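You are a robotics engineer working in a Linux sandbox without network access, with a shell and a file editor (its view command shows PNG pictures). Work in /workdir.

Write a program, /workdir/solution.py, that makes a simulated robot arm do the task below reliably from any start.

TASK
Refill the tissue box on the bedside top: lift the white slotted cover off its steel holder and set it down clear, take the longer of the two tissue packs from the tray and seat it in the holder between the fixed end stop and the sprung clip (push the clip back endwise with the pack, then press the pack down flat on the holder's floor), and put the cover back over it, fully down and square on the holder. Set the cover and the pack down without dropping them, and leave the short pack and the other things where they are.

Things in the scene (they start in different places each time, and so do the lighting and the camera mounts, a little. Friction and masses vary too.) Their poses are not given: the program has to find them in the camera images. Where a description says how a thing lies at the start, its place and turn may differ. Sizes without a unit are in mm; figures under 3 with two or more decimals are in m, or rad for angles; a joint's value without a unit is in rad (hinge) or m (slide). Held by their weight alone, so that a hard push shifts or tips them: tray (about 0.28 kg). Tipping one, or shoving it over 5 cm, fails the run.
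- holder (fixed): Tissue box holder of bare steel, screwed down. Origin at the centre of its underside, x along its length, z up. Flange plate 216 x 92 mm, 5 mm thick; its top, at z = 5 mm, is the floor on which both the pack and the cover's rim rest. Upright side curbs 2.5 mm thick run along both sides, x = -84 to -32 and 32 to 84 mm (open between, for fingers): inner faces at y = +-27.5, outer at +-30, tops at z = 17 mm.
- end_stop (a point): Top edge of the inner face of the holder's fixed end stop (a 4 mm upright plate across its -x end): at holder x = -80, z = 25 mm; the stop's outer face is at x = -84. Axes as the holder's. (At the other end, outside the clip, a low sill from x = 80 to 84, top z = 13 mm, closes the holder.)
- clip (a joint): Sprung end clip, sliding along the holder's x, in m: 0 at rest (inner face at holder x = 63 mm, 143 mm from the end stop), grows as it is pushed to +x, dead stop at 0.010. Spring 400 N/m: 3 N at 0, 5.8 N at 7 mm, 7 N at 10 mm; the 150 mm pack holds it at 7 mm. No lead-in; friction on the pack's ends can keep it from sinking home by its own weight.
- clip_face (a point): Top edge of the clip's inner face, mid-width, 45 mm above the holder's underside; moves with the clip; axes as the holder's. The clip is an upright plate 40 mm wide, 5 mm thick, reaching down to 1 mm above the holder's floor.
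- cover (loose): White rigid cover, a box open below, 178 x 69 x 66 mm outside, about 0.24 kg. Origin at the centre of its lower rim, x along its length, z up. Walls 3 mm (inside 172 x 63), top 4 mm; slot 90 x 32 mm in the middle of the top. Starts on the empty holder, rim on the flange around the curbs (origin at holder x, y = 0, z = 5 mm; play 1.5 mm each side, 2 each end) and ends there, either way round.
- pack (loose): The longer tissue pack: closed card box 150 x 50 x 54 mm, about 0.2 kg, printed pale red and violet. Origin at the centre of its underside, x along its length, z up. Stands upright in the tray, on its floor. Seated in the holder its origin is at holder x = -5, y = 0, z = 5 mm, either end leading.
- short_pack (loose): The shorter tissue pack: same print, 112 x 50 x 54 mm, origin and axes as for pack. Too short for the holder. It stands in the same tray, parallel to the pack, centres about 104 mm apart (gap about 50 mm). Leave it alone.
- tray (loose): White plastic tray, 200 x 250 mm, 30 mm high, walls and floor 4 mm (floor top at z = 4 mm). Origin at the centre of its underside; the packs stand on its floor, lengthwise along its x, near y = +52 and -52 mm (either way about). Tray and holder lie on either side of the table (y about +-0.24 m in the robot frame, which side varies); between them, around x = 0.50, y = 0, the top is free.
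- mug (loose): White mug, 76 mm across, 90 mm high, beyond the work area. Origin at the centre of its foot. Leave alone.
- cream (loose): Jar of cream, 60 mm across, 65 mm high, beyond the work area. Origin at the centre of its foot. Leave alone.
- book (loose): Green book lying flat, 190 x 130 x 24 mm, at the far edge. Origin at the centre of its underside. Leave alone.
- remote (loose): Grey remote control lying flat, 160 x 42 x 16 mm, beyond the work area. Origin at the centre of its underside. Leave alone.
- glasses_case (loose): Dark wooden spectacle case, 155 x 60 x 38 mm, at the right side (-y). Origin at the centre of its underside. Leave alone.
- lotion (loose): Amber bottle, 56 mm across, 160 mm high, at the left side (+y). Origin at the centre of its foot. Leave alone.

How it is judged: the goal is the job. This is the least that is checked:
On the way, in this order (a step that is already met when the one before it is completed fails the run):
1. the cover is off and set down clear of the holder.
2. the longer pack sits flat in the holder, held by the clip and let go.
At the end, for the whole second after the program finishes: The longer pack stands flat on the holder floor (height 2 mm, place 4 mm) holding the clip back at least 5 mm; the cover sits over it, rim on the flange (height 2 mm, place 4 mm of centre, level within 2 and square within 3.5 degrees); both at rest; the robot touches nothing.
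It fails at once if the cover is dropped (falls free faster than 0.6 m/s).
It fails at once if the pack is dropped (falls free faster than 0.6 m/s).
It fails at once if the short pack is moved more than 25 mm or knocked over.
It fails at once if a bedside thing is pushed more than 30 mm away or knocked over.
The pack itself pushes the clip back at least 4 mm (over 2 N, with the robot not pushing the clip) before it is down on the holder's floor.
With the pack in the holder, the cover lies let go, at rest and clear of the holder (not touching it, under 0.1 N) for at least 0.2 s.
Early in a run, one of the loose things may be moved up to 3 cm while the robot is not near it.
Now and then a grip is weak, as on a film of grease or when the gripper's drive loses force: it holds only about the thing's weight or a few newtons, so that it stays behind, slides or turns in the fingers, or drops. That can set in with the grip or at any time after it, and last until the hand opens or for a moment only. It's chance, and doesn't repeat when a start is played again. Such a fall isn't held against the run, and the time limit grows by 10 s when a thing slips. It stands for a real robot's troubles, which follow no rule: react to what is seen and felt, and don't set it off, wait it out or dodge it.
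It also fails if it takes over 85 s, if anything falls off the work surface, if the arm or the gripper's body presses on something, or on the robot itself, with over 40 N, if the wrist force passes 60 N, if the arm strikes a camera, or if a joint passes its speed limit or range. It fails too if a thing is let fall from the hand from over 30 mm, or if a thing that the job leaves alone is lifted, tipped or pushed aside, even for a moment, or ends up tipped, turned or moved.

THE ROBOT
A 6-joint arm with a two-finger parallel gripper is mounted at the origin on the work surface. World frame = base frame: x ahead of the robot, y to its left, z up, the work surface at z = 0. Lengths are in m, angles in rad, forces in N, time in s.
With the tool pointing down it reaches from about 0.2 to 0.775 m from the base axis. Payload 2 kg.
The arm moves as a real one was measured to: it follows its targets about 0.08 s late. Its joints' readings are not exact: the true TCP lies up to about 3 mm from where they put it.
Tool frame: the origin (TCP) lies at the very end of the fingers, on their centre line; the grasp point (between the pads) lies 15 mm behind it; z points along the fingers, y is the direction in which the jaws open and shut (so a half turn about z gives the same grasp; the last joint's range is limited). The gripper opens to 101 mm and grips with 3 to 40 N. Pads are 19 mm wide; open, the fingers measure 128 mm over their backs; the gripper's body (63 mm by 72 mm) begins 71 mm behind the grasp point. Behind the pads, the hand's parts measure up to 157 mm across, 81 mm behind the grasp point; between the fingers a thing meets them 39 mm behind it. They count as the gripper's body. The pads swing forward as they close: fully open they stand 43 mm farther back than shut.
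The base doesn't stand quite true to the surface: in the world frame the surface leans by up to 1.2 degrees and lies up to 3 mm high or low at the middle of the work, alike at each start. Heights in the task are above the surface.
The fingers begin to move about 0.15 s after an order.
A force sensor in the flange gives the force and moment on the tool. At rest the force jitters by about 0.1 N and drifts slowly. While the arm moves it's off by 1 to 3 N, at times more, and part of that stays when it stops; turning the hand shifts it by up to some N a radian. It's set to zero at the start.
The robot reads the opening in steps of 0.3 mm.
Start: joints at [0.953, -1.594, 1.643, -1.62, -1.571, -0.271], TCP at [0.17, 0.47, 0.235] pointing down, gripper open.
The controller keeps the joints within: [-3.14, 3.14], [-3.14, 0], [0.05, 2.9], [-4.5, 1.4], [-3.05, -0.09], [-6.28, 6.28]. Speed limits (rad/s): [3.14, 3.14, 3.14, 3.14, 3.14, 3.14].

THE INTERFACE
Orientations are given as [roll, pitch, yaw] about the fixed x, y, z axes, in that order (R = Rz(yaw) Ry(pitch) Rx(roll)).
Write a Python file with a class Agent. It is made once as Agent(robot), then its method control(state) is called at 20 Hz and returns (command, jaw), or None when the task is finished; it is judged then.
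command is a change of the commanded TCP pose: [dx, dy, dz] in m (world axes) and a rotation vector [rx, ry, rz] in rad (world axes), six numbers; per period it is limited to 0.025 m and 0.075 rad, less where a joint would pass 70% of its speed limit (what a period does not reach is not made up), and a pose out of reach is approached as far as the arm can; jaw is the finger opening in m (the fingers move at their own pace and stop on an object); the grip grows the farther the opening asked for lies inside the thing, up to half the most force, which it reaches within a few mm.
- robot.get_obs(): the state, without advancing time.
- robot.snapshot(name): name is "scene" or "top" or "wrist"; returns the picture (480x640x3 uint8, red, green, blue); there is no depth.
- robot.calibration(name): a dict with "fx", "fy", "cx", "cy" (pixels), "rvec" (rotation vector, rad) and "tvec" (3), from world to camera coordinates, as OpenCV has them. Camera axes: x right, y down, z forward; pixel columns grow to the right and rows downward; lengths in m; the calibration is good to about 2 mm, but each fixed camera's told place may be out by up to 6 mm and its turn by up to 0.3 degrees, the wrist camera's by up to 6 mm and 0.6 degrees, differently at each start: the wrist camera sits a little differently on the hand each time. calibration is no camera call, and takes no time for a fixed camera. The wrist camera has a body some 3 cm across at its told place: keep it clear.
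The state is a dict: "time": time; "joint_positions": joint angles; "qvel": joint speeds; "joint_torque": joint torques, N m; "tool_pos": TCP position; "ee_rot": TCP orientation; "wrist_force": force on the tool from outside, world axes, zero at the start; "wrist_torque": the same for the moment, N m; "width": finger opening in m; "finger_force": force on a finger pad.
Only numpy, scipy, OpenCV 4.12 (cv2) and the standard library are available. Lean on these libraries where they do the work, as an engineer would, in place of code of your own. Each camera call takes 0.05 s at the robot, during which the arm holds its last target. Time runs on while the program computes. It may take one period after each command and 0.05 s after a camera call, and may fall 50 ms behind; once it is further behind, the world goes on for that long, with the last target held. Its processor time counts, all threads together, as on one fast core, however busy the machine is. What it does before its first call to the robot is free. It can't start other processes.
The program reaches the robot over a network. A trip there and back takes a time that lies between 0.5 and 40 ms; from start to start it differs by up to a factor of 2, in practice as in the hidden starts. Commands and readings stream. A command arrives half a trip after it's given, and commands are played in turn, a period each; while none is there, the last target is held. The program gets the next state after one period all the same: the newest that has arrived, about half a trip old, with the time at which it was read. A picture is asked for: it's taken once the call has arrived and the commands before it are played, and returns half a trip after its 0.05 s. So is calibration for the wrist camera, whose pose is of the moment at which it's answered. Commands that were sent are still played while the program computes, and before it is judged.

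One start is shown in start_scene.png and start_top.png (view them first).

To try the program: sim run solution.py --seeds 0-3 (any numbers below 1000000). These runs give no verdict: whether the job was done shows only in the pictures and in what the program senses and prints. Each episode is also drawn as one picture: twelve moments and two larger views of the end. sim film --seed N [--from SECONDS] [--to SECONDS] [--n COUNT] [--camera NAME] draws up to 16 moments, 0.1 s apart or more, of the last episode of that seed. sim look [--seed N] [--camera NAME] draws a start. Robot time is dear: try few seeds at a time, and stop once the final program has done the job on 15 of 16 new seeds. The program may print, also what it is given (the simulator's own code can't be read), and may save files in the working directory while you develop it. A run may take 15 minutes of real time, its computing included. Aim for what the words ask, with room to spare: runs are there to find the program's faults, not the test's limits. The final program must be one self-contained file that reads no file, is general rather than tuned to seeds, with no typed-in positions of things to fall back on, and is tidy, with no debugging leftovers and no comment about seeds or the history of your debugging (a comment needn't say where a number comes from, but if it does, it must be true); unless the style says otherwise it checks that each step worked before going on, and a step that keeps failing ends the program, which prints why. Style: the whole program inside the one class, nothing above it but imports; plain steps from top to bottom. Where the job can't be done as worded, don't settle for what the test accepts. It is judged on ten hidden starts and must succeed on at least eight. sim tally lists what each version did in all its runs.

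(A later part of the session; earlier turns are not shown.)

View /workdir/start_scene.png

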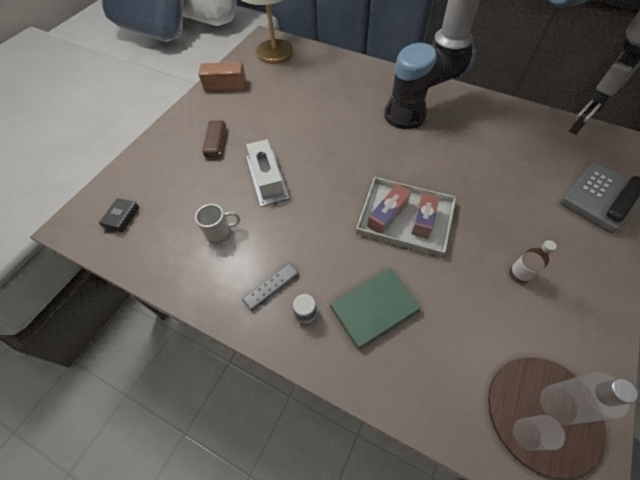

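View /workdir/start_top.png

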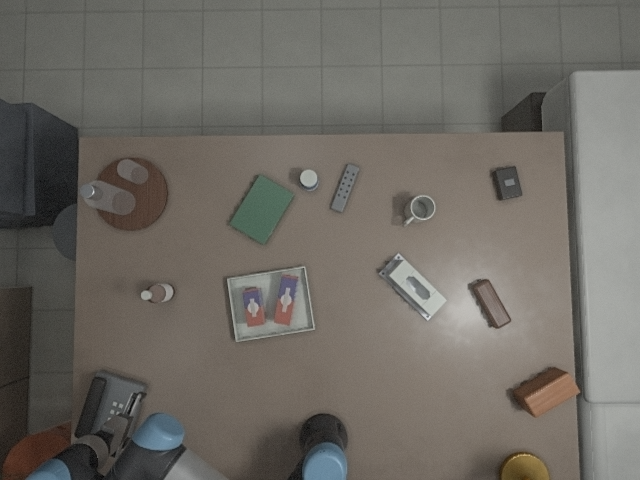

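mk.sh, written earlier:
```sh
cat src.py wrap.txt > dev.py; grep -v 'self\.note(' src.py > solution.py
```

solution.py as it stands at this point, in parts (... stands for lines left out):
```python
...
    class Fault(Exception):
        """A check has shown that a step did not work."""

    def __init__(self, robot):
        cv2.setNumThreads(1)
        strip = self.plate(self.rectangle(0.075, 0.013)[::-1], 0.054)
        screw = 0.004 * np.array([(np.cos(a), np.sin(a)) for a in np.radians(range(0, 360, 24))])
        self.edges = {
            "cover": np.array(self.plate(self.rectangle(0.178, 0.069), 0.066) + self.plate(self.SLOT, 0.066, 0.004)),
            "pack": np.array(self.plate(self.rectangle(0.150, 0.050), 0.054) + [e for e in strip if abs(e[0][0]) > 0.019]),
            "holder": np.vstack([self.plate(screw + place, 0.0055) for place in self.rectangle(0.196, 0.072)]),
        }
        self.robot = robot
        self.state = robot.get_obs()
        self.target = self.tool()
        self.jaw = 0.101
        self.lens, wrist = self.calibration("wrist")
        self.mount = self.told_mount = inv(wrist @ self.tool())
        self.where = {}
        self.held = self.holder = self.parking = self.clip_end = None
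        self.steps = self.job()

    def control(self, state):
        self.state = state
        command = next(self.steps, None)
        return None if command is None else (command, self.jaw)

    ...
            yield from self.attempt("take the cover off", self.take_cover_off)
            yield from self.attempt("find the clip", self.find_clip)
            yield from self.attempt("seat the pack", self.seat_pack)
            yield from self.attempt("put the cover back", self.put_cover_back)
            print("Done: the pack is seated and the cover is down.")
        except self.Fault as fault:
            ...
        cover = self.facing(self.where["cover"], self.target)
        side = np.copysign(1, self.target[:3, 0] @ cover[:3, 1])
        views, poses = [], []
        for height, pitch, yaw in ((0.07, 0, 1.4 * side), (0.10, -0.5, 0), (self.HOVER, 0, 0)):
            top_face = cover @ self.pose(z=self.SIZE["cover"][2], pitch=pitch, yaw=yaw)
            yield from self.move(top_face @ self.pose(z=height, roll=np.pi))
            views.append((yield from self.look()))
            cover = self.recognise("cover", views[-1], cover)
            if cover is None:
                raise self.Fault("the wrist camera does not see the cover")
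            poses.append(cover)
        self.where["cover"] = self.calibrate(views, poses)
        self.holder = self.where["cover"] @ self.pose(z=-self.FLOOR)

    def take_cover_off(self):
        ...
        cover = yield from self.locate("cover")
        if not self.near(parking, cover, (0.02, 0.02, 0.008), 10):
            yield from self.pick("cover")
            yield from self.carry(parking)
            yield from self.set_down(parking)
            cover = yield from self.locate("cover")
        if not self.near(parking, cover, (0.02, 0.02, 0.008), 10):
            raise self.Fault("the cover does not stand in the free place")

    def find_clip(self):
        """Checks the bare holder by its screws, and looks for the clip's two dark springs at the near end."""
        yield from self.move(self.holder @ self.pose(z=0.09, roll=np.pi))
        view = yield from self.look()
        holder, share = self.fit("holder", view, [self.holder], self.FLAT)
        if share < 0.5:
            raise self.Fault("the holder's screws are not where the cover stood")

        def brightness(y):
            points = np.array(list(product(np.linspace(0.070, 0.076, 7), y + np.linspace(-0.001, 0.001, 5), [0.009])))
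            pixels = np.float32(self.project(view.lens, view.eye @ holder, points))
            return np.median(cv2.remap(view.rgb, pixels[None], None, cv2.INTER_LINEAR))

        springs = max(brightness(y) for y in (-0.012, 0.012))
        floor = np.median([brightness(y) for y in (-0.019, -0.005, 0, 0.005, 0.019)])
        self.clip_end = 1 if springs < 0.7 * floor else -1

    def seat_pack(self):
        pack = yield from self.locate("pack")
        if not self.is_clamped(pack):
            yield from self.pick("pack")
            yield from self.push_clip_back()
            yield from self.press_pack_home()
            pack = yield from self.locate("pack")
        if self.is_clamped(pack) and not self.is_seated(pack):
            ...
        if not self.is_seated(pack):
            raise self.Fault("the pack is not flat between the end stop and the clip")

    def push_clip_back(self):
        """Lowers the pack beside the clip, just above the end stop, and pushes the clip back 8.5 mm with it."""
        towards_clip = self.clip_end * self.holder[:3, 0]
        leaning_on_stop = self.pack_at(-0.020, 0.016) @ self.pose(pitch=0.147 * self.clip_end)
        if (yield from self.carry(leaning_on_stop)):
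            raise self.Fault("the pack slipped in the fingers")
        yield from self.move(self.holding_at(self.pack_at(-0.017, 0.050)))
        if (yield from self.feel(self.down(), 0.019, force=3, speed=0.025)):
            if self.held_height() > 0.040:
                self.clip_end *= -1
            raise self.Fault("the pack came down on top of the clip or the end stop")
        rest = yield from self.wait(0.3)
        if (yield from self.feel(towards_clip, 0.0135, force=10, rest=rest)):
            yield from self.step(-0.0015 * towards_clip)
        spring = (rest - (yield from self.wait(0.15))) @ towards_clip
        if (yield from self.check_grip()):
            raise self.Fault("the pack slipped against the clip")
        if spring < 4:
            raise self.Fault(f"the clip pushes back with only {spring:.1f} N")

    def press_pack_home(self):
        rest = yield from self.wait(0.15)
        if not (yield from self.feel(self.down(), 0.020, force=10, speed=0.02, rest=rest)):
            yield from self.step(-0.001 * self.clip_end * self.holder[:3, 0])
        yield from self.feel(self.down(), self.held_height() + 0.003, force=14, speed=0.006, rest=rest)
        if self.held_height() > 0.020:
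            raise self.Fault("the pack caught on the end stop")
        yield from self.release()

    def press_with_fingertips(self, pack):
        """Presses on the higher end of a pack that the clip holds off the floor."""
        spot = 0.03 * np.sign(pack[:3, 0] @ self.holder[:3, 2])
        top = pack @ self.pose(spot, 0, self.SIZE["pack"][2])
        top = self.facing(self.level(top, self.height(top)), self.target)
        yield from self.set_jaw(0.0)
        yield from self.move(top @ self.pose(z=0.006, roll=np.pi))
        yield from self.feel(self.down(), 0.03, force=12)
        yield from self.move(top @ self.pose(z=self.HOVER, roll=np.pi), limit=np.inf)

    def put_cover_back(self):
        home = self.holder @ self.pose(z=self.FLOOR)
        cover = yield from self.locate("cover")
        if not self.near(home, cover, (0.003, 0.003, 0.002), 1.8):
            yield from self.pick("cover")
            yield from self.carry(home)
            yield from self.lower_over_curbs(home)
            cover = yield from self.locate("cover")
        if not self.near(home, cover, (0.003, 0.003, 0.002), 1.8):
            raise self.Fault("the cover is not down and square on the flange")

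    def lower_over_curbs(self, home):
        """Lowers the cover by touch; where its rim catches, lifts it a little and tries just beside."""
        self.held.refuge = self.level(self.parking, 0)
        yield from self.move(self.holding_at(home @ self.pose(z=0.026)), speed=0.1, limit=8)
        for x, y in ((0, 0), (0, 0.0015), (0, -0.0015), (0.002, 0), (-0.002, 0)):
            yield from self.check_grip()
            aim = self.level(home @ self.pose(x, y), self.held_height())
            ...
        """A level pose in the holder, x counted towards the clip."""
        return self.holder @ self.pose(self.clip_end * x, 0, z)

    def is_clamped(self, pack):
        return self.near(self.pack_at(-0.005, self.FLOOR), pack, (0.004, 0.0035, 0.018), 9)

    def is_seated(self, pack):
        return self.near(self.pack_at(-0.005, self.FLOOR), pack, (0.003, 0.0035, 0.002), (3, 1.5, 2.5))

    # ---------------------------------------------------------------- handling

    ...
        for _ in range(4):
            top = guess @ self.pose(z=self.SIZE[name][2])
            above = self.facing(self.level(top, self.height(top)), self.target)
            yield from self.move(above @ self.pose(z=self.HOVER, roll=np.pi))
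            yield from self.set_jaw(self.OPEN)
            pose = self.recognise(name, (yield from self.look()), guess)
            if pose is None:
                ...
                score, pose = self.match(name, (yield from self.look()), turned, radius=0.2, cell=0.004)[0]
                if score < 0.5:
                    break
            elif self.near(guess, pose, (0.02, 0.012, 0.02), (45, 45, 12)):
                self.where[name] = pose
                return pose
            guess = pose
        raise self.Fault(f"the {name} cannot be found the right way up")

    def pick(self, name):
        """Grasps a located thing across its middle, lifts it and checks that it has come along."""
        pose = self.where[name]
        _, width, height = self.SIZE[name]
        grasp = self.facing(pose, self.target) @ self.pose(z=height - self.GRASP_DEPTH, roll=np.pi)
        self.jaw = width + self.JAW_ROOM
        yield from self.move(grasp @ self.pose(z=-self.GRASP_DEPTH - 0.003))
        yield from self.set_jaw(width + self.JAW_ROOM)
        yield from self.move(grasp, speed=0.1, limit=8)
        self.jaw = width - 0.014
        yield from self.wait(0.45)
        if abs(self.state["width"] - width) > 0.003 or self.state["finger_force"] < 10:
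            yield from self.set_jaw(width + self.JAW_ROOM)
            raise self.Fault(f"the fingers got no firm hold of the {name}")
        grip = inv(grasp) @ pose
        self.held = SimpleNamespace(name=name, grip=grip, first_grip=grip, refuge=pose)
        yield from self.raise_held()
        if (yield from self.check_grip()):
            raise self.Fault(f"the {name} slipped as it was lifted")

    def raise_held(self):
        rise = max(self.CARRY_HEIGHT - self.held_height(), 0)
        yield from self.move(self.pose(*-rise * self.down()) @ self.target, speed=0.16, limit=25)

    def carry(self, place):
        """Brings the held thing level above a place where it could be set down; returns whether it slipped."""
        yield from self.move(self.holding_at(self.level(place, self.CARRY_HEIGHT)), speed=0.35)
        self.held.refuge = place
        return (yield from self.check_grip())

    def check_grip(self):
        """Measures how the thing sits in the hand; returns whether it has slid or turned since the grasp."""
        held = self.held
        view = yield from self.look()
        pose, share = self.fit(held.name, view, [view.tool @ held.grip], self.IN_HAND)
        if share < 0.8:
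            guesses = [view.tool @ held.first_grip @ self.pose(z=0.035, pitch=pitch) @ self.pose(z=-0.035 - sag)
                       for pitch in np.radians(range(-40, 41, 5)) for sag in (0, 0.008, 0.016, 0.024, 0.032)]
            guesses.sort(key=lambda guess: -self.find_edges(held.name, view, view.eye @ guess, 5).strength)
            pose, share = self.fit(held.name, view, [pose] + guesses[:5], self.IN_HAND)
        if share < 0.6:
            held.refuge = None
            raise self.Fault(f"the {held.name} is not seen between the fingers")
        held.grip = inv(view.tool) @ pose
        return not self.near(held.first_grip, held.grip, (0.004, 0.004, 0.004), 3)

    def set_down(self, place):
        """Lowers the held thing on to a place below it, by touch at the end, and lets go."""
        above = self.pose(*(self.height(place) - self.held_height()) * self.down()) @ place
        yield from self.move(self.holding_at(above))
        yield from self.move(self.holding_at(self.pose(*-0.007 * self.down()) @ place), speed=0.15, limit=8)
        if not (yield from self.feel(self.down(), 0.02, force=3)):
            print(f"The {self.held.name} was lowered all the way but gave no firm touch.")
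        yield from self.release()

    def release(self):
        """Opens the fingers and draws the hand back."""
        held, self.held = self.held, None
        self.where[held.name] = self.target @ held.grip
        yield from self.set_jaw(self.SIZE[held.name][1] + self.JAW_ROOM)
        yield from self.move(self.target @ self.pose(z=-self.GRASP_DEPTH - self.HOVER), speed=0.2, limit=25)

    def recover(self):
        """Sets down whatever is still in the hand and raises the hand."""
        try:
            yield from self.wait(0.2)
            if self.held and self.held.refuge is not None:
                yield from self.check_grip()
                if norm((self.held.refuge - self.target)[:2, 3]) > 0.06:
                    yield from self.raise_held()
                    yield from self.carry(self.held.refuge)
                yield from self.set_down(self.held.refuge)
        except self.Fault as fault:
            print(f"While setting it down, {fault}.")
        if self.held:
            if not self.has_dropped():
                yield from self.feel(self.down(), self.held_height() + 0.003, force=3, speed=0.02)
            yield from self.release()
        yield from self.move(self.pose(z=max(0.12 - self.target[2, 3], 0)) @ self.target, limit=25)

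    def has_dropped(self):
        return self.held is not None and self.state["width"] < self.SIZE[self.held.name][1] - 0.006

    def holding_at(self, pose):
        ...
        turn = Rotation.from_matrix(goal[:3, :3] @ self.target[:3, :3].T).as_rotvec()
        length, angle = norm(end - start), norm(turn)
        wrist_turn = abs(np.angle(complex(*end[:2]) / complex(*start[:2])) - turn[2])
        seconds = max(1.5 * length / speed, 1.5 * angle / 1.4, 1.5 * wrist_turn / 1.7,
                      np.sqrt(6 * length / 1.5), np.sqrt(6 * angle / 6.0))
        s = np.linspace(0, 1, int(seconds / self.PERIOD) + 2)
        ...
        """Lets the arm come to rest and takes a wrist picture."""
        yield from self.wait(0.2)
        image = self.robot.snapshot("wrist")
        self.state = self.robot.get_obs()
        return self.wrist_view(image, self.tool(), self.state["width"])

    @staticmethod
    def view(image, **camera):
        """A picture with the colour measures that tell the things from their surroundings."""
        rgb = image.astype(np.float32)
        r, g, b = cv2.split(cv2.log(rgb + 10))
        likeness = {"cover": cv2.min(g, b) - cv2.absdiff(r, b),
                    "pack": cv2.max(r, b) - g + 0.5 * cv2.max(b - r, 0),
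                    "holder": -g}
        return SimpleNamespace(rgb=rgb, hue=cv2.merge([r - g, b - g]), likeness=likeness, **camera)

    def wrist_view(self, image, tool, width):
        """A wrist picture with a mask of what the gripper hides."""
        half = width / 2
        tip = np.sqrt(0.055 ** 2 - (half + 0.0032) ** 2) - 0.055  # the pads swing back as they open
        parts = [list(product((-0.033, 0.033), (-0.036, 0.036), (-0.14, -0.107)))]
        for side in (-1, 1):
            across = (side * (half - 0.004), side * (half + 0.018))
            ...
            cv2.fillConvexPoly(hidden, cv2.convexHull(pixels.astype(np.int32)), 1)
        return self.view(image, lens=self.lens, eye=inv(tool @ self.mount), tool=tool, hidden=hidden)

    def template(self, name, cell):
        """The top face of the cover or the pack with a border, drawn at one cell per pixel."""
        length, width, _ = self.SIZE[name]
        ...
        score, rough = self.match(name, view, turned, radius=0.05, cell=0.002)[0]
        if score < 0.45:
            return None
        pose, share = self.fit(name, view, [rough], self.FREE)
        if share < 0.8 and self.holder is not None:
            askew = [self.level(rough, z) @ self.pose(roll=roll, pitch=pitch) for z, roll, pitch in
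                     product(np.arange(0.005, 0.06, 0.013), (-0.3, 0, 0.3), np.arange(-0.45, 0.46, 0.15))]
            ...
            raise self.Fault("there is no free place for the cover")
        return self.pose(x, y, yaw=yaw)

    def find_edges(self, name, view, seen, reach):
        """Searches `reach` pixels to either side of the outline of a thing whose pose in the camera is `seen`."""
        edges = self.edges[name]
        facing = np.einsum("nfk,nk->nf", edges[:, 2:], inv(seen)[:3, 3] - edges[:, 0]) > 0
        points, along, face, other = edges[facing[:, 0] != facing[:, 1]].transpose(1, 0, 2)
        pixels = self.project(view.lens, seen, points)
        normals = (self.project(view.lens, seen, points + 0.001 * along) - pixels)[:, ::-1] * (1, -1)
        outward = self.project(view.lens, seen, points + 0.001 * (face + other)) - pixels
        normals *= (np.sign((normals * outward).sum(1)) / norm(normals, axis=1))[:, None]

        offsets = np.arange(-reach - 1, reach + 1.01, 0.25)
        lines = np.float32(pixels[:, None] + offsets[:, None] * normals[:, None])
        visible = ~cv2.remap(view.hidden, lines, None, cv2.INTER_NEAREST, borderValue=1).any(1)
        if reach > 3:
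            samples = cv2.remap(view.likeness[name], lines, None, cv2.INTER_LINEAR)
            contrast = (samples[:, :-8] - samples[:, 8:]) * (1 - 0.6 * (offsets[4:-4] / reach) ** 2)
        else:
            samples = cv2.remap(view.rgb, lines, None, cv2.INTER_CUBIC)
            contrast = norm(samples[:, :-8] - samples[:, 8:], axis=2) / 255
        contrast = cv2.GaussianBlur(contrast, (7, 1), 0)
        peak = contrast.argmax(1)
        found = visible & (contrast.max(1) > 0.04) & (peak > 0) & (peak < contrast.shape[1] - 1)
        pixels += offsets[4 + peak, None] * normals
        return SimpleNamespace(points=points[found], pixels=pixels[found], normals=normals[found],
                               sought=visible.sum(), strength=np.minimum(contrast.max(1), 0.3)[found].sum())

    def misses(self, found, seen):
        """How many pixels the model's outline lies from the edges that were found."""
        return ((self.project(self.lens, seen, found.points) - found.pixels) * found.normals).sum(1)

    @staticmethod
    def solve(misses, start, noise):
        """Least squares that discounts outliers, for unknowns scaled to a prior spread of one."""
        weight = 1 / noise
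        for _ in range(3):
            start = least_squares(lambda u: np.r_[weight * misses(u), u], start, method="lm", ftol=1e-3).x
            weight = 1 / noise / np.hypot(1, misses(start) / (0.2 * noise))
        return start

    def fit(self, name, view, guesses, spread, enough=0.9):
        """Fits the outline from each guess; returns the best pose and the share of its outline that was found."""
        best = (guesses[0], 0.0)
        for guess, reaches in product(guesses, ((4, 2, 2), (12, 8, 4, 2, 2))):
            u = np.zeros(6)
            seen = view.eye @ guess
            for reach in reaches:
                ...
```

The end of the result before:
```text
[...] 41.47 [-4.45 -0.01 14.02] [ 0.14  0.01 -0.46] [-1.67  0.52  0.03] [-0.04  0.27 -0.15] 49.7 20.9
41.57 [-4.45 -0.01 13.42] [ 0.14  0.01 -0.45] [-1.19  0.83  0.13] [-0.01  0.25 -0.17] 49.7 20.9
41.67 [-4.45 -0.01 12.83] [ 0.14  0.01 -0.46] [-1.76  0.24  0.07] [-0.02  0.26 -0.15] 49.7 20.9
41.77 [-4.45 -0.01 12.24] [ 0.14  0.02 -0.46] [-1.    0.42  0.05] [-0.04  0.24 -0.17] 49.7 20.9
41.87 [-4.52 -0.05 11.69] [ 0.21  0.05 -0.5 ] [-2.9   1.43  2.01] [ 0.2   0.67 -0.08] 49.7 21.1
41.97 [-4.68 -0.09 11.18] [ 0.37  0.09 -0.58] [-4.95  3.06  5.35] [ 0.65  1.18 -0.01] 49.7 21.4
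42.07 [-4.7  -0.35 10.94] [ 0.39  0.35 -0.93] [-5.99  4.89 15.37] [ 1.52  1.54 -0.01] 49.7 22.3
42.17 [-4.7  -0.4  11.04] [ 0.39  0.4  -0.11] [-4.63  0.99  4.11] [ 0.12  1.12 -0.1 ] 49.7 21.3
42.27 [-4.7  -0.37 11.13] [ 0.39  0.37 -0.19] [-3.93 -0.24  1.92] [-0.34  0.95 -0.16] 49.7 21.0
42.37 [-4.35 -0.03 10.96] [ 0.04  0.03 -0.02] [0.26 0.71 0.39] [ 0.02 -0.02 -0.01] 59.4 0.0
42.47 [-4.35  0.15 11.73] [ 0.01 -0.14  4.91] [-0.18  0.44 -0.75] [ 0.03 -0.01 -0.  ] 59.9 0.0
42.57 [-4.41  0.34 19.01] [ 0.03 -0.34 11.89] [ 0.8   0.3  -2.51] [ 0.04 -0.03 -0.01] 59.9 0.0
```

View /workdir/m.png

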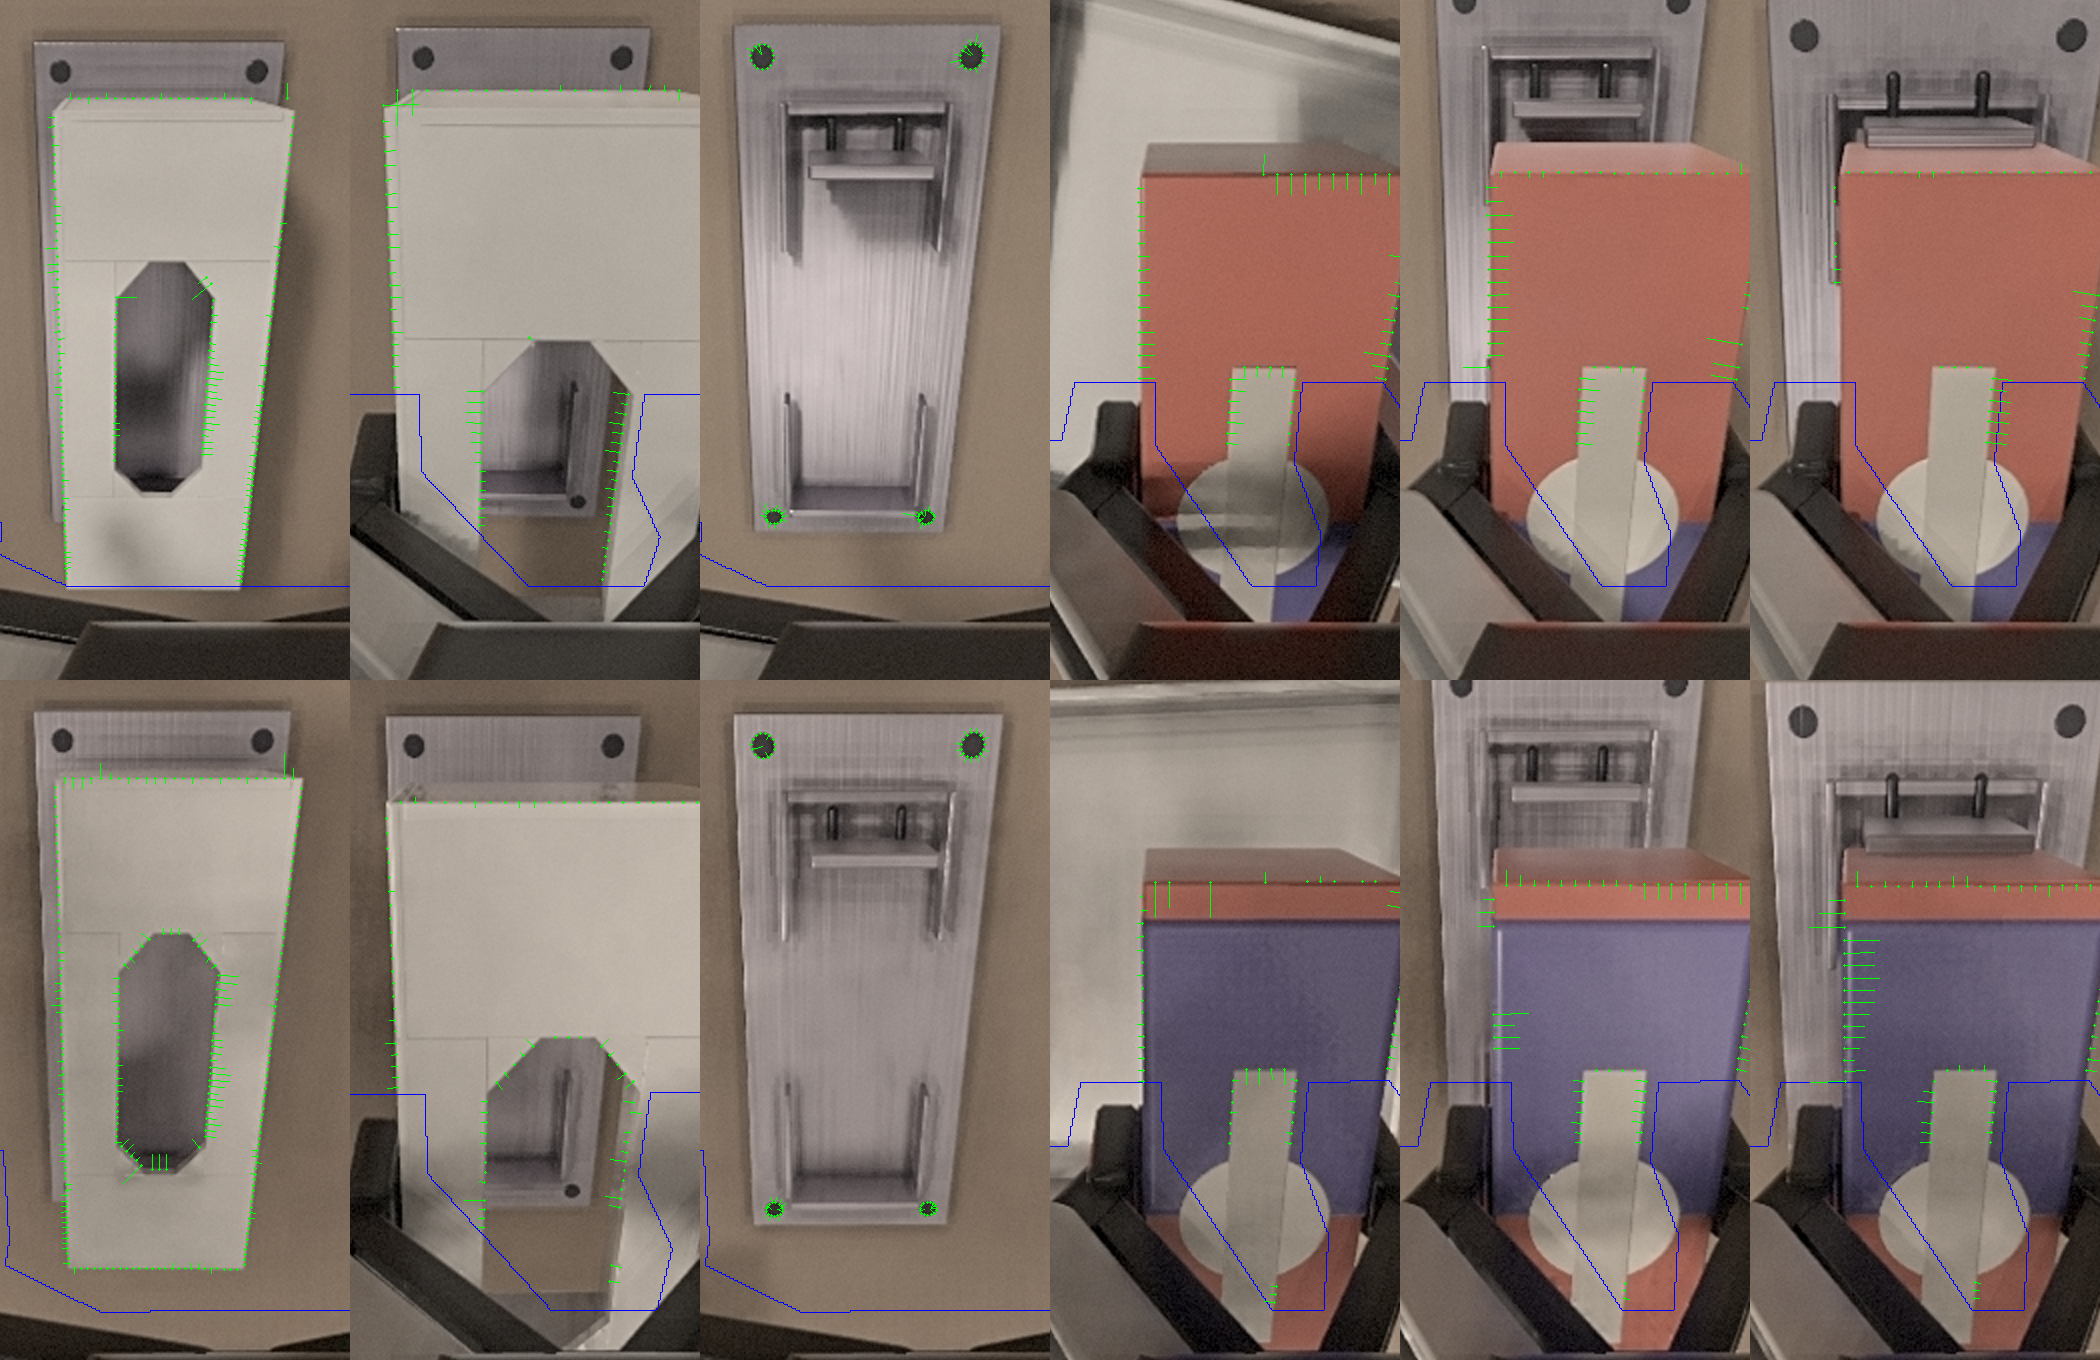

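```bash
cd /workdir; cat > ed.py <<'E'
import re
s=open('src.py').read()
def rep(a,b):
    global s
    assert s.count(a)==1,(s.count(a),a)
    s=s.replace(a,b)
def fn(name,new):
    global s
    m=re.search(r'(    @staticmethod\n)?    def '+name+r'\(.*?(?=\n    (def |@|# ---)|\Z)',s,re.S)
    s=s[:m.start()]+new.lstrip('\n')+s[m.end():]
def save(): open('src.py','w').write(s)
E
cat > e1.py <<'E'
from ed import *
fn('plate','''
    @staticmethod
    def outline(corners, height, wall=0.0):
        """Points along an outline, each with its direction, its outward normal and the wall below it.

        The outline of a hole runs clockwise.
        """
        corners = np.c_[corners, np.full(len(corners), height)]
        edges = []
        for a, b in zip(corners, np.roll(corners, -1, 0)):
            along = (b - a) / norm(b - a)
            for point in np.linspace(a, b, max(int(norm(b - a) / 0.002) + 1, 3))[1:-1]:
                edges.append([point, along, np.cross(along, (0, 0, 1)), (0, 0, -wall)])
        return np.array(edges)
''')
fn('__init__','''
    def __init__(self, robot):
        cv2.setNumThreads(1)
        strip = self.outline(self.rectangle(0.075, 0.013)[::-1], 0.054)  # white strip on the pack's top
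        screw = 0.004 * np.array([(np.cos(a), np.sin(a)) for a in np.radians(range(0, 360, 24))])
        self.edges = {
            "cover": np.vstack([self.outline(self.rectangle(0.178, 0.069), 0.066, wall=0.066),
                                self.outline(self.SLOT, 0.066, wall=0.004)]),
            "pack": np.vstack([self.outline(self.rectangle(0.150, 0.050), 0.054, wall=0.054),
                               strip[abs(strip[:, 0, 0]) > 0.019]]),
            "holder": np.vstack([self.outline(screw + place, 0.0055) for place in self.rectangle(0.196, 0.072)]),
        }
        self.robot = robot
        self.state = robot.get_obs()
        self.target = self.tool()
        self.jaw = self.OPEN
        self.lens, wrist = self.calibration("wrist")
        self.mount = self.told_mount = inv(wrist @ self.tool())  # the wrist camera in the tool frame
        self.where = {}  # last known poses of the cover and the pack
        self.held = self.holder = self.home = self.parking = self.clip_end = None
        self.steps = self.job()
''')
fn('find_edges','''
    def find_edges(self, name, view, seen, reach):
        """Searches `reach` pixels to either side of the outline of a thing whose pose in the camera is `seen`."""
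        points, along, outward, wall = self.edges[name].transpose(1, 0, 2)
        pixels = self.project(view.lens, seen, points)
        along, outward, wall = (self.project(view.lens, seen, points + shift) - pixels
                                for shift in (0.001 * along, 0.001 * outward, wall))
        normals = along[:, ::-1] * (1, -1)
        normals *= (np.sign((normals * outward).sum(1)) / norm(normals, axis=1))[:, None]

        offsets = np.arange(-reach - 1, reach + 1.01, 0.25)
        lines = np.float32(pixels[:, None] + offsets[:, None] * normals[:, None])
        sought = ~cv2.remap(view.hidden, lines, None, cv2.INTER_NEAREST, borderValue=1).any(1)
        sought &= (wall * normals).sum(1) < 1.2  # an edge whose wall is in view may not show
        if reach > 3:
            samples = cv2.remap(view.likeness[name], lines, None, cv2.INTER_LINEAR)
            contrast = (samples[:, :-8] - samples[:, 8:]) * (1 - 0.6 * (offsets[4:-4] / reach) ** 2)
        else:
            samples = cv2.remap(view.rgb, lines, None, cv2.INTER_CUBIC)
            contrast = norm(samples[:, :-8] - samples[:, 8:], axis=2) / 255
        contrast = cv2.GaussianBlur(contrast, (7, 1), 0)
        peak = contrast.argmax(1)
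        found = sought & (contrast.max(1) > 0.04) & (peak > 0) & (peak < contrast.shape[1] - 1)
        pixels += offsets[4 + peak, None] * normals
        return SimpleNamespace(points=points[found], pixels=pixels[found], normals=normals[found], sought=sought.sum(),
                               shifts=np.where(found, offsets[4 + peak], np.nan),
                               strength=np.minimum(contrast.max(1), 0.3)[found].sum())
''')
rep('''        pose, share = self.fit(name, view, [rough], self.FREE)
''','''        starts = [rough @ self.pose(y=y) for y in (0, -0.002, 0.002)]
        pose, share = self.fit(name, view, starts, self.FREE)
''')
rep('enough=0.9)','enough=0.94)')
rep('''        for height, pitch, yaw in ((0.07, 0, 1.4 * side), (0.10, -0.5, 0), (self.HOVER, 0, 0)):
            top_face = cover @ self.pose(z=self.SIZE["cover"][2], pitch=pitch, yaw=yaw)
            yield from self.move(top_face @ self.pose(z=height, roll=np.pi))
''','''        for height, pitch, yaw in ((0.07, 0, 1.4 * side), (0.09, -0.5, 0), (self.HOVER, 0, 0)):
            top_face = cover @ self.pose(z=self.SIZE["cover"][2], pitch=pitch, yaw=yaw)
            yield from self.move(top_face @ self.viewpoint("cover", height))
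''')
rep('''        self.where["cover"] = self.calibrate(views, poses)
        self.holder = self.where["cover"] @''','''        self.home = self.where["cover"] = self.calibrate(views, poses)
        self.note("cal", self.offset(np.eye(4), self.home) * U, self.home[:2, 2] * 57.3, self.offset(self.told_mount, self.mount) * U)
        self.holder = self.home @''')
rep('''    def template(''','''    def viewpoint(self, name, height):
        """The tool pose over a top face that puts the camera just inside its end, where no side wall shows."""
        return self.pose(self.SIZE[name][0] / 2 - 0.012 - self.mount[0, 3], self.mount[1, 3], height, roll=np.pi)

    def template(''')
fn('find_clip','''
    def find_clip(self):
        """Places the bare holder by its screws, and looks for the clip's two dark springs at the near end."""
        yield from self.move(self.holder @ self.pose(0, self.mount[1, 3], 0.095, roll=np.pi))
        view = yield from self.look()
        holder, share = self.fit("holder", view, [self.holder], self.FLAT)
        self.note("holder", share, self.offset(self.holder, holder) * U)
        if share < 0.5:
            raise self.Fault("the holder's screws are not where the cover stood")
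        self.holder = holder

        across = np.linspace(-0.02, 0.02, 41)
        points = np.array(list(product(np.linspace(0.070, 0.076, 7), across, [0.009])))
        pixels = np.float32(self.project(view.lens, view.eye @ holder, points)).reshape(7, -1, 2)
        darkness = cv2.remap(view.likeness["holder"], pixels, None, cv2.INTER_LINEAR).mean(0)
        springs = min(darkness[abs(across - y) < 0.0015].mean() for y in (-0.012, 0.012))
        floor = np.median(darkness[abs(abs(across) - 0.012) > 0.005])
        self.clip_end = 1 if springs > floor + 0.18 else -1
        self.note("clip", springs - floor)
''')
fn('push_clip_back','''
    def push_clip_back(self):
        """Lowers the pack beside the clip, just above the end stop, and pushes the clip back with it."""
        towards_clip = self.clip_end * self.holder[:3, 0]
        yield from self.move(self.holding_at(self.pack_at(-0.017, 0.050)))
        if (yield from self.feel(self.down(), 0.019, force=4, speed=0.025)):
            if self.held_height() > 0.040:
                self.clip_end *= -1
                self.held.refuge = self.leaning_on_stop()
            yield from self.raise_held()
            raise self.Fault("the pack came down on top of the clip or the end stop")

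        rest = yield from self.wait(0.3)
        early = yield from self.feel(towards_clip, 0.012, force=10, speed=0.015, rest=rest)
        if early or not (yield from self.feel(towards_clip, 0.008, force=9.5, speed=0.005, rest=rest)):
            raise self.Fault("the clip's dead stop was not felt where it should be")
        self.note("dead stop", self.offset(self.holder, self.target @ self.held.grip) * U)

        # At the dead stop the pack has 3 mm to spare. The arm yields to the spring, so go by where it really is.
        halfway = self.state["tool_pos"] - 0.0015 * towards_clip
        for _ in range(2):
            spring = (rest - (yield from self.wait(0.25))) @ towards_clip
            yield from self.step((halfway - self.state["tool_pos"]) @ towards_clip * towards_clip)
        self.note("spring", spring)
        yield from self.check_grip()
        if spring < 3:
            raise self.Fault(f"the clip pushes back with only {spring:.1f} N")
''')
fn('press_pack_home','''
    def press_pack_home(self):
        """Slides the pack down past the end stop, presses it on to the floor and lets go."""
        rest = yield from self.wait(0.15)
        if (yield from self.feel(self.down(), 0.011, force=6, speed=0.015, rest=rest)):
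            yield from self.raise_held()
            raise self.Fault("the pack caught on the end stop")
        self.held.refuge = None
        yield from self.step(-0.001 * self.clip_end * self.holder[:3, 0])
        yield from self.feel(self.down(), 0.011, force=8, speed=0.015, rest=rest)
        yield from self.feel(self.down(), self.held_height() + 0.002, force=12, speed=0.006, rest=rest)
        self.note("pressed", self.held_height())
        yield from self.release()
''')
rep('''            yield from self.pick("pack")
''','''            yield from self.pick("pack")
            yield from self.carry(self.leaning_on_stop(), refuge=self.leaning_on_stop())
''')
rep('''self.carry(parking)''','''self.carry(parking, refuge=parking)''')
fn('put_cover_back','''
    def put_cover_back(self):
        cover = yield from self.locate("cover")
        if not self.is_home(cover):
            yield from self.pick("cover")
            yield from self.carry(self.home, refuge=self.level(self.parking, 0))
            yield from self.lower_over_curbs()
            cover = yield from self.locate("cover")
        self.note("home", self.offset(self.home, self.facing(cover, self.home)) * U)
        if not self.is_home(cover):
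            raise self.Fault("the cover is not down and square on the flange")
''')
fn('lower_over_curbs','''
    def lower_over_curbs(self):
        """Lowers the cover by touch; where its rim catches, lifts it a little and tries just beside."""
        yield from self.move(self.holding_at(self.level(self.home, 0.030)), speed=0.1, limit=8)
        for x, y in ((0, 0), (0, 0.0015), (0, -0.0015), (0.002, 0), (-0.002, 0)):
            yield from self.move(self.holding_at(self.level(self.home @ self.pose(x, y), self.held_height())))
            yield from self.check_grip()
            rest = yield from self.wait(0.15)
            if not (yield from self.feel(self.down(), self.held_height() - 0.009, force=4, speed=0.015, rest=rest)):
                yield from self.feel(self.down(), 0.010, force=6, speed=0.006, rest=rest)
            self.note("lowered", self.held_height())
            if self.held_height() < self.FLOOR + 0.003:
                return (yield from self.release())
            yield from self.move(self.pose(z=0.004) @ self.target, limit=np.inf)
        raise self.Fault("the cover's rim keeps catching on the holder")
''')
rep('''    def is_clamped(''','''    def leaning_on_stop(self):
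        """Where the pack can rest short of the clip: one end on the floor, the other on the end stop."""
        return self.pack_at(-0.020, 0.016) @ self.pose(pitch=0.147 * self.clip_end)

    def is_home(self, cover):
        return self.near(self.home, cover, (0.003, 0.003, 0.002), 2)

    def is_clamped(''')
rep('''        return self.near(self.pack_at(-0.005, self.FLOOR), pack, (0.003, 0.0035, 0.002), (3, 1.5, 2.5))
''','''        _, _, height, _, pitch, _ = self.offset(self.holder, pack)
        return self.is_clamped(pack) and height < self.FLOOR + 0.0015 and abs(pitch) < 0.025
''')
rep('''above @ self.pose(z=self.HOVER, roll=np.pi))
            yield from self.set_jaw''','''above @ self.viewpoint(name, self.HOVER))
            yield from self.set_jaw''')
rep('(0.02, 0.012, 0.02), (45, 45, 12)','(0.012, 0.012, 0.02), (45, 45, 8)')
fn('pick','''
    def pick(self, name):
        """Grasps a located thing across its middle, lifts it and checks that it has come along."""
        _, width, height = self.SIZE[name]
        top = self.where[name] @ self.pose(z=height)
        if top[:3, 2] @ self.holder[:3, 2] > np.cos(0.04):  # it stands flat: the lean is measuring noise
            top = self.level(top, self.height(top))
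        pose = top @ self.pose(z=-height)
        grasp = self.facing(top, self.target) @ self.pose(z=-self.GRASP_DEPTH, roll=np.pi)
        self.jaw = width + self.JAW_ROOM
        yield from self.move(grasp @ self.pose(z=-self.GRASP_DEPTH - 0.003))
        yield from self.set_jaw(width + self.JAW_ROOM)
        yield from self.move(grasp, speed=0.1, limit=8)
        self.jaw = width - 0.014
        yield from self.wait(0.25)
        view = yield from self.look()
        if abs(self.state["width"] - width) > 0.003 or self.state["finger_force"] < 10:
            yield from self.set_jaw(width + self.JAW_ROOM)
            raise self.Fault(f"the fingers got no firm hold of the {name}")
        gripped, share = self.fit(name, view, [pose], self.SIDEWAYS)
        self.note("gripped", share, self.offset(pose, gripped) * U, self.state["finger_force"])
        self.held = SimpleNamespace(name=name, grip=inv(view.tool) @ gripped, refuge=pose,
                                    marks=self.find_edges(name, view, view.eye @ gripped, 6).shifts)
        yield from self.raise_held()
        yield from self.check_grip()
''')
fn('carry','''
    def carry(self, place, refuge):
        """Brings the held thing level above a place. From there on it is set down at `refuge` if it slips."""
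        yield from self.move(self.holding_at(self.level(place, self.CARRY_HEIGHT)), speed=0.35)
        self.held.refuge = refuge
        yield from self.check_grip()
''')
fn('check_grip','''
    def check_grip(self):
        if self.has_slipped((yield from self.look())):
            raise self.Fault(f"the {self.held.name} slipped in the fingers")

    def has_slipped(self, view):
        """Whether the held thing's edges, lengthwise or crosswise, have left where they were seen at the grasp."""
        held = self.held
        marks = self.find_edges(held.name, view, inv(self.mount) @ held.grip, 6).shifts
        stayed = abs(marks - held.marks) < 1.6
        crosswise = abs(self.edges[held.name][:, 2, 0]) > 0.5
        shares = [stayed[group].sum() / max(np.isfinite(held.marks[group]).sum(), 1) for group in (crosswise, ~crosswise)]
        self.note("grip", np.array(shares), np.isfinite(held.marks[crosswise]).sum(), np.nanmedian((marks - held.marks)[crosswise]), self.state["finger_force"])
        return self.has_dropped() or min(shares) < 0.5

    def measure_slip(self, view):
        """Finds roughly how a thing that has slid or turned now hangs in the fingers."""
        held = self.held
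        guesses = [view.tool @ held.grip @ self.pose(z=0.035, pitch=pitch) @ self.pose(z=-0.035 - sag)
                   for pitch, sag in product(np.radians(range(-40, 41, 5)), np.arange(0, 0.031, 0.006))]
        guesses.sort(key=lambda guess: -self.find_edges(held.name, view, view.eye @ guess, 5).strength)
        pose, share = self.fit(held.name, view, guesses[:4], self.IN_HAND)
        self.note("slip", share, self.offset(view.tool @ held.grip, pose) * U)
        if share < 0.6:
            raise self.Fault(f"the {held.name} is not clearly seen between the fingers")
        held.grip = inv(view.tool) @ pose
''')
fn('recover','''
    def recover(self):
        """Sets down whatever is still in the hand and raises the hand."""
        view = yield from self.look()
        try:
            if self.held and self.held.refuge is not None and not self.has_dropped():
                if self.has_slipped(view):
                    self.measure_slip(view)
                if norm((self.held.refuge - self.target)[:2, 3]) > 0.06:
                    yield from self.raise_held()
                    yield from self.move(self.holding_at(self.level(self.held.refuge, self.CARRY_HEIGHT)), speed=0.3)
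                yield from self.set_down(self.held.refuge)
        except self.Fault as fault:
            print(f"While setting it down, {fault}.")
        if self.held:
            if not self.has_dropped():
                yield from self.feel(self.down(), self.held_height() + 0.003, force=3, speed=0.02)
            yield from self.release()
        yield from self.move(self.pose(z=max(0.1 - self.target[2, 3], 0)) @ self.target, limit=25)
''')
fn('release','''
    def release(self):
        """Opens the fingers and draws the hand back."""
        name, pose = self.held.name, self.target @ self.held.grip
        self.where[name] = self.level(pose, self.FLOOR) if self.has_dropped() else pose
        self.held = None
        yield from self.set_jaw(self.SIZE[name][1] + self.JAW_ROOM)
        yield from self.move(self.target @ self.pose(z=-self.GRASP_DEPTH - 0.01), speed=0.2, limit=25)
''')
rep('''    IN_HAND =''','''    SIDEWAYS = np.array([1e-6, 0.002, 1e-6, 1e-5, 1e-5, 0.01])
    IN_HAND =''')
rep('1.5 * wrist_turn / 1.7','1.5 * wrist_turn / 1.55')
rep('''        self.state = self.robot.get_obs()
        return''','''        self.state = self.robot.get_obs()
        if not self.near(self.target, self.tool(), 0.003, 1):  # what a speed limit cut off is not made up
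            self.note("RESYNC")
            self.target = self.tool()
        return''')
save()
E
python3 e1.py && sh mk.sh && sim run dev.py --seeds 2-5
```

```text
seed 2: ran (51.71 s, 0.75 s of it while the program computed)
  peaks (forces smoothed over 0.04 s; joint_speed as a share of its limit): {'wrist_N': 13.01, 'joint_speed': 0.46}
  printed:
    [0.1] top cover 0.8575
    [0.1] top pack 0.8607
    [0.1] park 0.0603 0.3677 -0.0065 0.6981
    [2.3] see cover 0.8499 1.0 [528.37 216.67   6.67   0.04   0.07  43.96]
    [4.1] see cover 0.8281 0.9321 [522.77 213.79   4.5   -0.23   1.05  43.84]
    [5.3] see cover 0.8825 1.0 [523.45 213.49   6.53  -0.87   0.26  43.96]
    [5.3] cal [524.26 218.57   6.26  -0.34   0.31  43.88] [-0.01  0.46] [-2.36 -3.36 -1.65  0.11 -0.04  0.01]
    [5.7] see cover 0.8844 0.9968 [ 0.3  -0.62  5.06 -0.54 -0.21  0.07]
    [7.5] gripped 0.9888 [-0.    0.7   0.   -0.   -0.   -0.04] 26.1373
    [8.6] grip [1. 1.] 18 -0.25 25.7745
    [10.0] grip [1. 1.] 18 0.0 25.7542
    [13.4] see cover 0.8754 1.0 [-268.7   -54.57   -0.83   -0.48   -0.04   -3.8 ]
    [14.8] holder 1.0 [ 0.17 -0.5  -0.   -0.   -0.    0.02]
    [14.8] clip 0.7538
    [17.1] see pack 0.9234 0.9669 [-329.73 -393.25    5.05   -0.44   -0.94  -52.4 ]
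    [18.9] gripped 0.8923 [-0.    0.85  0.   -0.   -0.   -0.13] 22.6865
    [20.0] grip [1.  0.9] 5 0.25 22.3908
    [22.4] grip [0.  0.5] 5 -3.5 25.0344
    At 22.4 s, could not seat the pack: the pack slipped in the fingers.
    [22.7] grip [0.  0.5] 5 -3.5 25.0352
    [22.7] slip 0.9412 [ 0.89  0.01 -3.21 -0.   -0.85 -0.  ]
    [26.6] see pack 0.9305 0.9421 [-19.93   0.46  15.21   0.91   7.93   0.05]
    [28.5] gripped 0.6462 [-0.    0.85  0.   -0.   -0.   -0.03] 20.591
    [29.5] grip [1.   0.97] 5 0.0 20.3753
    [30.1] grip [1.   0.95] 5 0.0 20.3547
    [34.1] dead stop [-1.28  0.   31.    0.    0.   -0.  ]
    [34.7] spring 6.735
    [35.0] grip [1. 1.] 5 -0.5 20.381
    [38.0] pressed 0.0041
    [39.5] see pack 0.9342 0.8182 [-4.49  0.25  4.84  1.17 -0.61  0.03]
    [39.5] seated [ 0.51  0.25 -0.16  1.17 -0.61  0.03]
    [40.9] see cover 0.8763 0.9968 [-268.86  -54.17   -0.83   -0.6    -0.01   -3.8 ]
    [42.6] gripped 0.9438 [-0.    0.58  0.   -0.   -0.    0.01] 22.4246
    [43.8] grip [1. 1.] 18 -0.25 24.8214
    [45.2] grip [1. 1.] 18 0.0 24.8067
    [46.4] grip [1. 1.] 18 0.0 24.8086
    [48.9] lowered 0.0051
    [50.3] see cover 0.812 0.9968 [-0.2  -0.44  4.88 -0.46 -0.12 -0.08]
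    [50.3] home [-0.03 -0.94 -0.12 -0.46 -0.12 -0.06]
    Done: the pack is seated and the cover is down.
    d/r_1799218566653740593.pk
seed 3: ran (55.11 s, 0.69 s of it while the program computed)
  peaks (forces smoothed over 0.04 s; joint_speed as a share of its limit): {'wrist_N': 19.8, 'joint_speed': 0.47}
  printed:
    [0.1] top cover 0.8112
    [0.1] top pack 0.9136
    [0.1] park 0.0692 0.2786 -0.1807 1.7453
    [3.8] see cover 0.7338 1.0 [ 454.29 -328.78   13.87    0.07    0.53   97.35]
    [5.6] see cover 0.8829 0.9414 [ 453.41 -329.75   14.84    0.46    1.28   97.71]
    [6.7] see cover 0.8675 0.9846 [ 453.27 -327.97   13.58    0.47    0.99   97.48]
    [6.7] cal [ 453.04 -328.91   11.23    0.25    0.87   97.55] [0.13 0.89] [-1.   -0.28  2.78 -0.01  0.11  0.01]
    [7.1] see cover 0.8706 0.9969 [-0.02  0.07  4.89  0.11  0.08 -0.02]
    [8.9] gripped 1.0 [ 0.   -0.3  -0.    0.    0.    0.04] 25.7932
    [9.9] grip [1. 1.] 18 -0.5 25.4087
    [11.2] grip [1. 1.] 18 -0.25 25.4182
    [14.7] see cover 0.8261 0.9969 [169.63 153.68  -0.96   0.04   0.03   2.37]
    [15.9] holder 1.0 [ 0.04 -0.08  0.   -0.   -0.   -0.01]
    [15.9] clip 0.6802
    [18.1] see pack 0.9535 0.8099 [ 515.84  -80.1     4.61    0.39   -1.49 -106.5 ]
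    [20.1] gripped 0.8615 [ 0.    0.65  0.   -0.   -0.    0.13] 21.165
    [21.2] grip [1.   0.92] 5 0.0 20.7516
    [23.8] grip [1. 1.] 5 -0.5 20.6878
    [27.7] dead stop [ -1.52   0.    31.     0.     0.   180.01]
    [28.3] spring 6.9647
    [28.6] grip [1.   0.88] 5 -0.5 20.8469
    [31.9] pressed 0.0024
    [33.5] see pack 0.9233 0.8017 [ -4.84  -0.49   4.13   0.75   0.23 179.85]
    [33.5] seated [ 0.16 -0.49 -0.87 -0.75 -0.23 -0.16]
    [34.9] see cover 0.8255 0.9969 [169.66 153.7   -1.    -0.06  -0.05   2.38]
    [36.6] gripped 1.0 [-0.   -0.36  0.    0.   -0.    0.06] 22.0069
    [37.7] grip [1. 1.] 18 -0.75 24.6661
    [39.0] grip [0.28 0.62] 18 -2.375 26.7278
    At 39.0 s, could not put the cover back: the cover slipped in the fingers.
    [39.3] grip [0.28 0.62] 18 -2.375 26.7284
    [39.3] slip 0.9895 [ 0.18 -0.03 -2.8   0.    0.05  0.  ]
    [44.5] see cover 0.8266 0.9969 [169.64 153.94  -0.89   0.09   0.02   2.37]
    [46.2] gripped 1.0 [ 0.   -0.33 -0.    0.    0.    0.08] 22.0299
    [47.3] grip [1. 1.] 18 -0.75 24.7701
    [48.6] grip [1. 1.] 18 -0.75 24.741
    [49.8] grip [1.   0.96] 18 -0.25 24.745
    [52.3] lowered 0.005
    [53.7] see cover 0.7582 0.9938 [-0.2   0.54  4.84  0.12  0.11 -0.06]
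    [53.7] home [-0.15  0.47 -0.16  0.12  0.11 -0.07]
    Done: the pack is seated and the cover is down.
    d/r_1799218569711938560.pk
seed 4: ran (54.14 s, 1.04 s of it while the program computed)
  peaks (forces smoothed over 0.04 s; joint_speed as a share of its limit): {'wrist_N': 20.67, 'joint_speed': 0.54}
  printed:
    [0.1] top cover 0.8801
    [0.1] top pack 0.8931
    [0.1] park 0.0761 0.297 0.0964 1.7453
    [1.9] see cover 0.8278 0.9853 [469.63 261.55   0.67  -0.42   0.07  75.93]
    [3.7] see cover 0.9291 1.0 [469.75 264.09   1.33  -0.33   0.95  76.1 ]
    [4.7] see cover 0.8462 1.0 [469.51 261.9    0.67  -0.23   0.75  76.02]
    [4.7] cal [468.81 261.44   5.18  -0.43   0.84  75.91] [-0.21  0.92] [-1.75  2.33 -3.93 -0.04  0.25  0.21]
    [5.2] see cover 0.854 0.9967 [-0.09 -0.02  4.92 -0.01  0.09  0.02]
    [6.9] gripped 0.978 [ 0.    0.19  0.   -0.   -0.    0.01] 24.8973
    [8.0] grip [1.  0.9] 18 0.0 24.5767
    [9.3] grip [1.   0.99] 18 0.0 24.5593
    [12.8] see cover 0.85 1.0 [-201.68  126.23   -1.51   -0.08    0.1    24.08]
    [14.1] holder 1.0 [ 0.23 -0.31  0.   -0.    0.    0.07]
    [14.1] clip 0.4261
    [16.6] see pack 0.9304 0.9959 [-548.78 -183.77    0.2     1.19   -0.48  -73.31]
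    [18.4] gripped 1.0 [-0.    0.05  0.   -0.   -0.    0.14] 21.7273
    [19.5] grip [1. 1.] 5 0.0 21.4305
    [22.2] grip [1. 1.] 5 0.0 21.3971
    [26.1] dead stop [-1.5 -0.  31.   0.   0.   0. ]
    [26.7] spring 6.24
    [26.9] grip [1.   0.95] 5 -0.25 21.3972
    [29.8] pressed 0.0047
    [31.4] see pack 0.9208 0.9339 [-3.59 -0.75  5.72 -0.2  -1.48  0.07]
    [35.9] see pack 0.9239 0.9421 [-3.94 -1.1   5.49 -0.06 -1.54  0.01]
    [35.9] seated [ 1.06 -1.1   0.49 -0.06 -1.54  0.01]
    At 35.9 s, could not seat the pack: the pack is not flat between the end stop and the clip.
    [36.8] see pack 0.9266 0.9339 [-3.51 -1.1   5.93 -0.07 -1.7   0.04]
    [41.3] see pack 0.9258 0.905 [-3.63 -1.14  5.82  0.13 -1.66 -0.04]
    [41.3] seated [ 1.37 -1.14  0.82  0.13 -1.66 -0.04]
    At 41.3 s, could not seat the pack: the pack is not flat between the end stop and the clip.
    [42.3] see pack 0.9266 0.9421 [-3.38 -1.09  6.18  0.2  -1.6  -0.03]
    [46.8] see pack 0.9236 0.9132 [-3.58 -1.35  6.09  0.36 -1.63 -0.1 ]
    [46.8] seated [ 1.42 -1.35  1.09  0.36 -1.63 -0.1 ]
    At 46.8 s, could not seat the pack: the pack is not flat between the end stop and the clip.
    [47.8] see pack 0.9266 0.9174 [-3.54 -1.48  6.02  0.24 -1.5  -0.09]
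    [52.3] see pack 0.9255 0.8967 [-3.73 -1.61  5.8   0.39 -1.61 -0.07]
    [52.3] seated [ 1.27 -1.61  0.8   0.39 -1.61 -0.07]
    At 52.3 s, could not seat the pack: the pack is not flat between the end stop and the clip.
    Gave up: could not seat the pack: the pack is not flat between the end stop and the clip.
    d/r_1799218565285910565.pk
seed 5: ran (48.84 s, 0.64 s of it while the program computed)
  peaks (forces smoothed over 0.04 s; joint_speed as a share of its limit): {'wrist_N': 16.93, 'joint_speed': 0.63}
  printed:
    [0.1] top cover 0.8201
    [0.1] top pack 0.8863
    [0.1] park 0.0641 0.296 -0.0938 0.6981
    [3.5] see cover 0.8231 1.0 [ 346.47 -294.48    7.42    0.03    0.51   65.05]
    [5.3] see cover 0.8765 0.9969 [ 352.9  -295.75   10.26   -0.11    0.81   65.07]
    [6.3] see cover 0.8962 1.0 [ 352.55 -296.78    7.24   -0.36    0.7    64.98]
    [6.3] cal [ 348.35 -299.61   10.48   -0.22    0.79   65.06] [0.14 0.81] [-2.09  4.32 -1.   -0.22 -0.09 -0.08]
    [6.7] see cover 0.9106 0.9967 [-0.12 -0.32  4.66 -0.27  0.16 -0.02]
    [8.5] gripped 1.0 [ 0.   -0.05 -0.   -0.    0.    0.02] 23.783
    [9.5] grip [1. 1.] 18 -0.25 24.9155
    [10.7] grip [0.94 1.  ] 18 0.125 24.8764
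    [14.1] see cover 0.8608 1.0 [164.6  134.34  -0.15   0.14  -0.   -25.15]
    [15.2] holder 1.0 [-0.03 -0.14 -0.    0.   -0.    0.01]
    [15.2] clip 0.7757
    [17.8] see pack 0.9234 0.8719 [521.59 160.85   4.14  -0.58  -0.9  116.69]
    At 20.0 s, could not seat the pack: the fingers got no firm hold of the pack.
    [21.7] see pack 0.9392 0.8884 [521.28 160.83   4.15  -0.53  -0.83 116.63]
    [23.7] gripped 0.9062 [-0.    0.49  0.    0.    0.    0.12] 21.194
    [24.7] grip [1. 1.] 5 0.0 20.8754
    [27.4] grip [1.   0.94] 5 -0.5 20.8289
    [31.2] dead stop [ -1.98  -0.    31.     0.     0.   180.01]
    [31.8] spring 6.7868
    [32.1] grip [1.  0.8] 5 -0.5 20.8728
    [35.5] pressed 0.0021
    [37.0] see pack 0.9172 0.8926 [  -4.74    0.42    4.35   -0.23   -0.17 -179.83]
    [37.0] seated [ 0.26  0.42 -0.65  0.23  0.17  0.18]
    [38.4] see cover 0.8607 1.0 [164.64 134.45  -0.16   0.12  -0.03 -25.17]
    [40.1] gripped 1.0 [ 0.   -0.09 -0.    0.    0.    0.07] 21.8643
    [41.1] grip [1. 1.] 18 -0.25 24.9992
    [42.3] grip [1. 1.] 18 -0.25 24.9062
    [43.5] grip [1.   0.64] 18 0.0 24.9068
    [46.0] lowered 0.0048
    [47.5] see cover 0.8095 0.9967 [-0.12 -0.04  4.71 -0.17  0.14 -0.04]
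    [47.5] home [-0.15 -0.18 -0.29 -0.17  0.14 -0.04]
    Done: the pack is seated and the cover is down.
    d/r_1799218562901979359.pk
seed 2 drawn, picture: /workdir/pics/film_18_2.png
seed 3 drawn, picture: /workdir/pics/film_18_3.png
seed 4 drawn, picture: /workdir/pics/film_18_4.png
seed 5 drawn, picture: /workdir/pics/film_18_5.png
4 run
```

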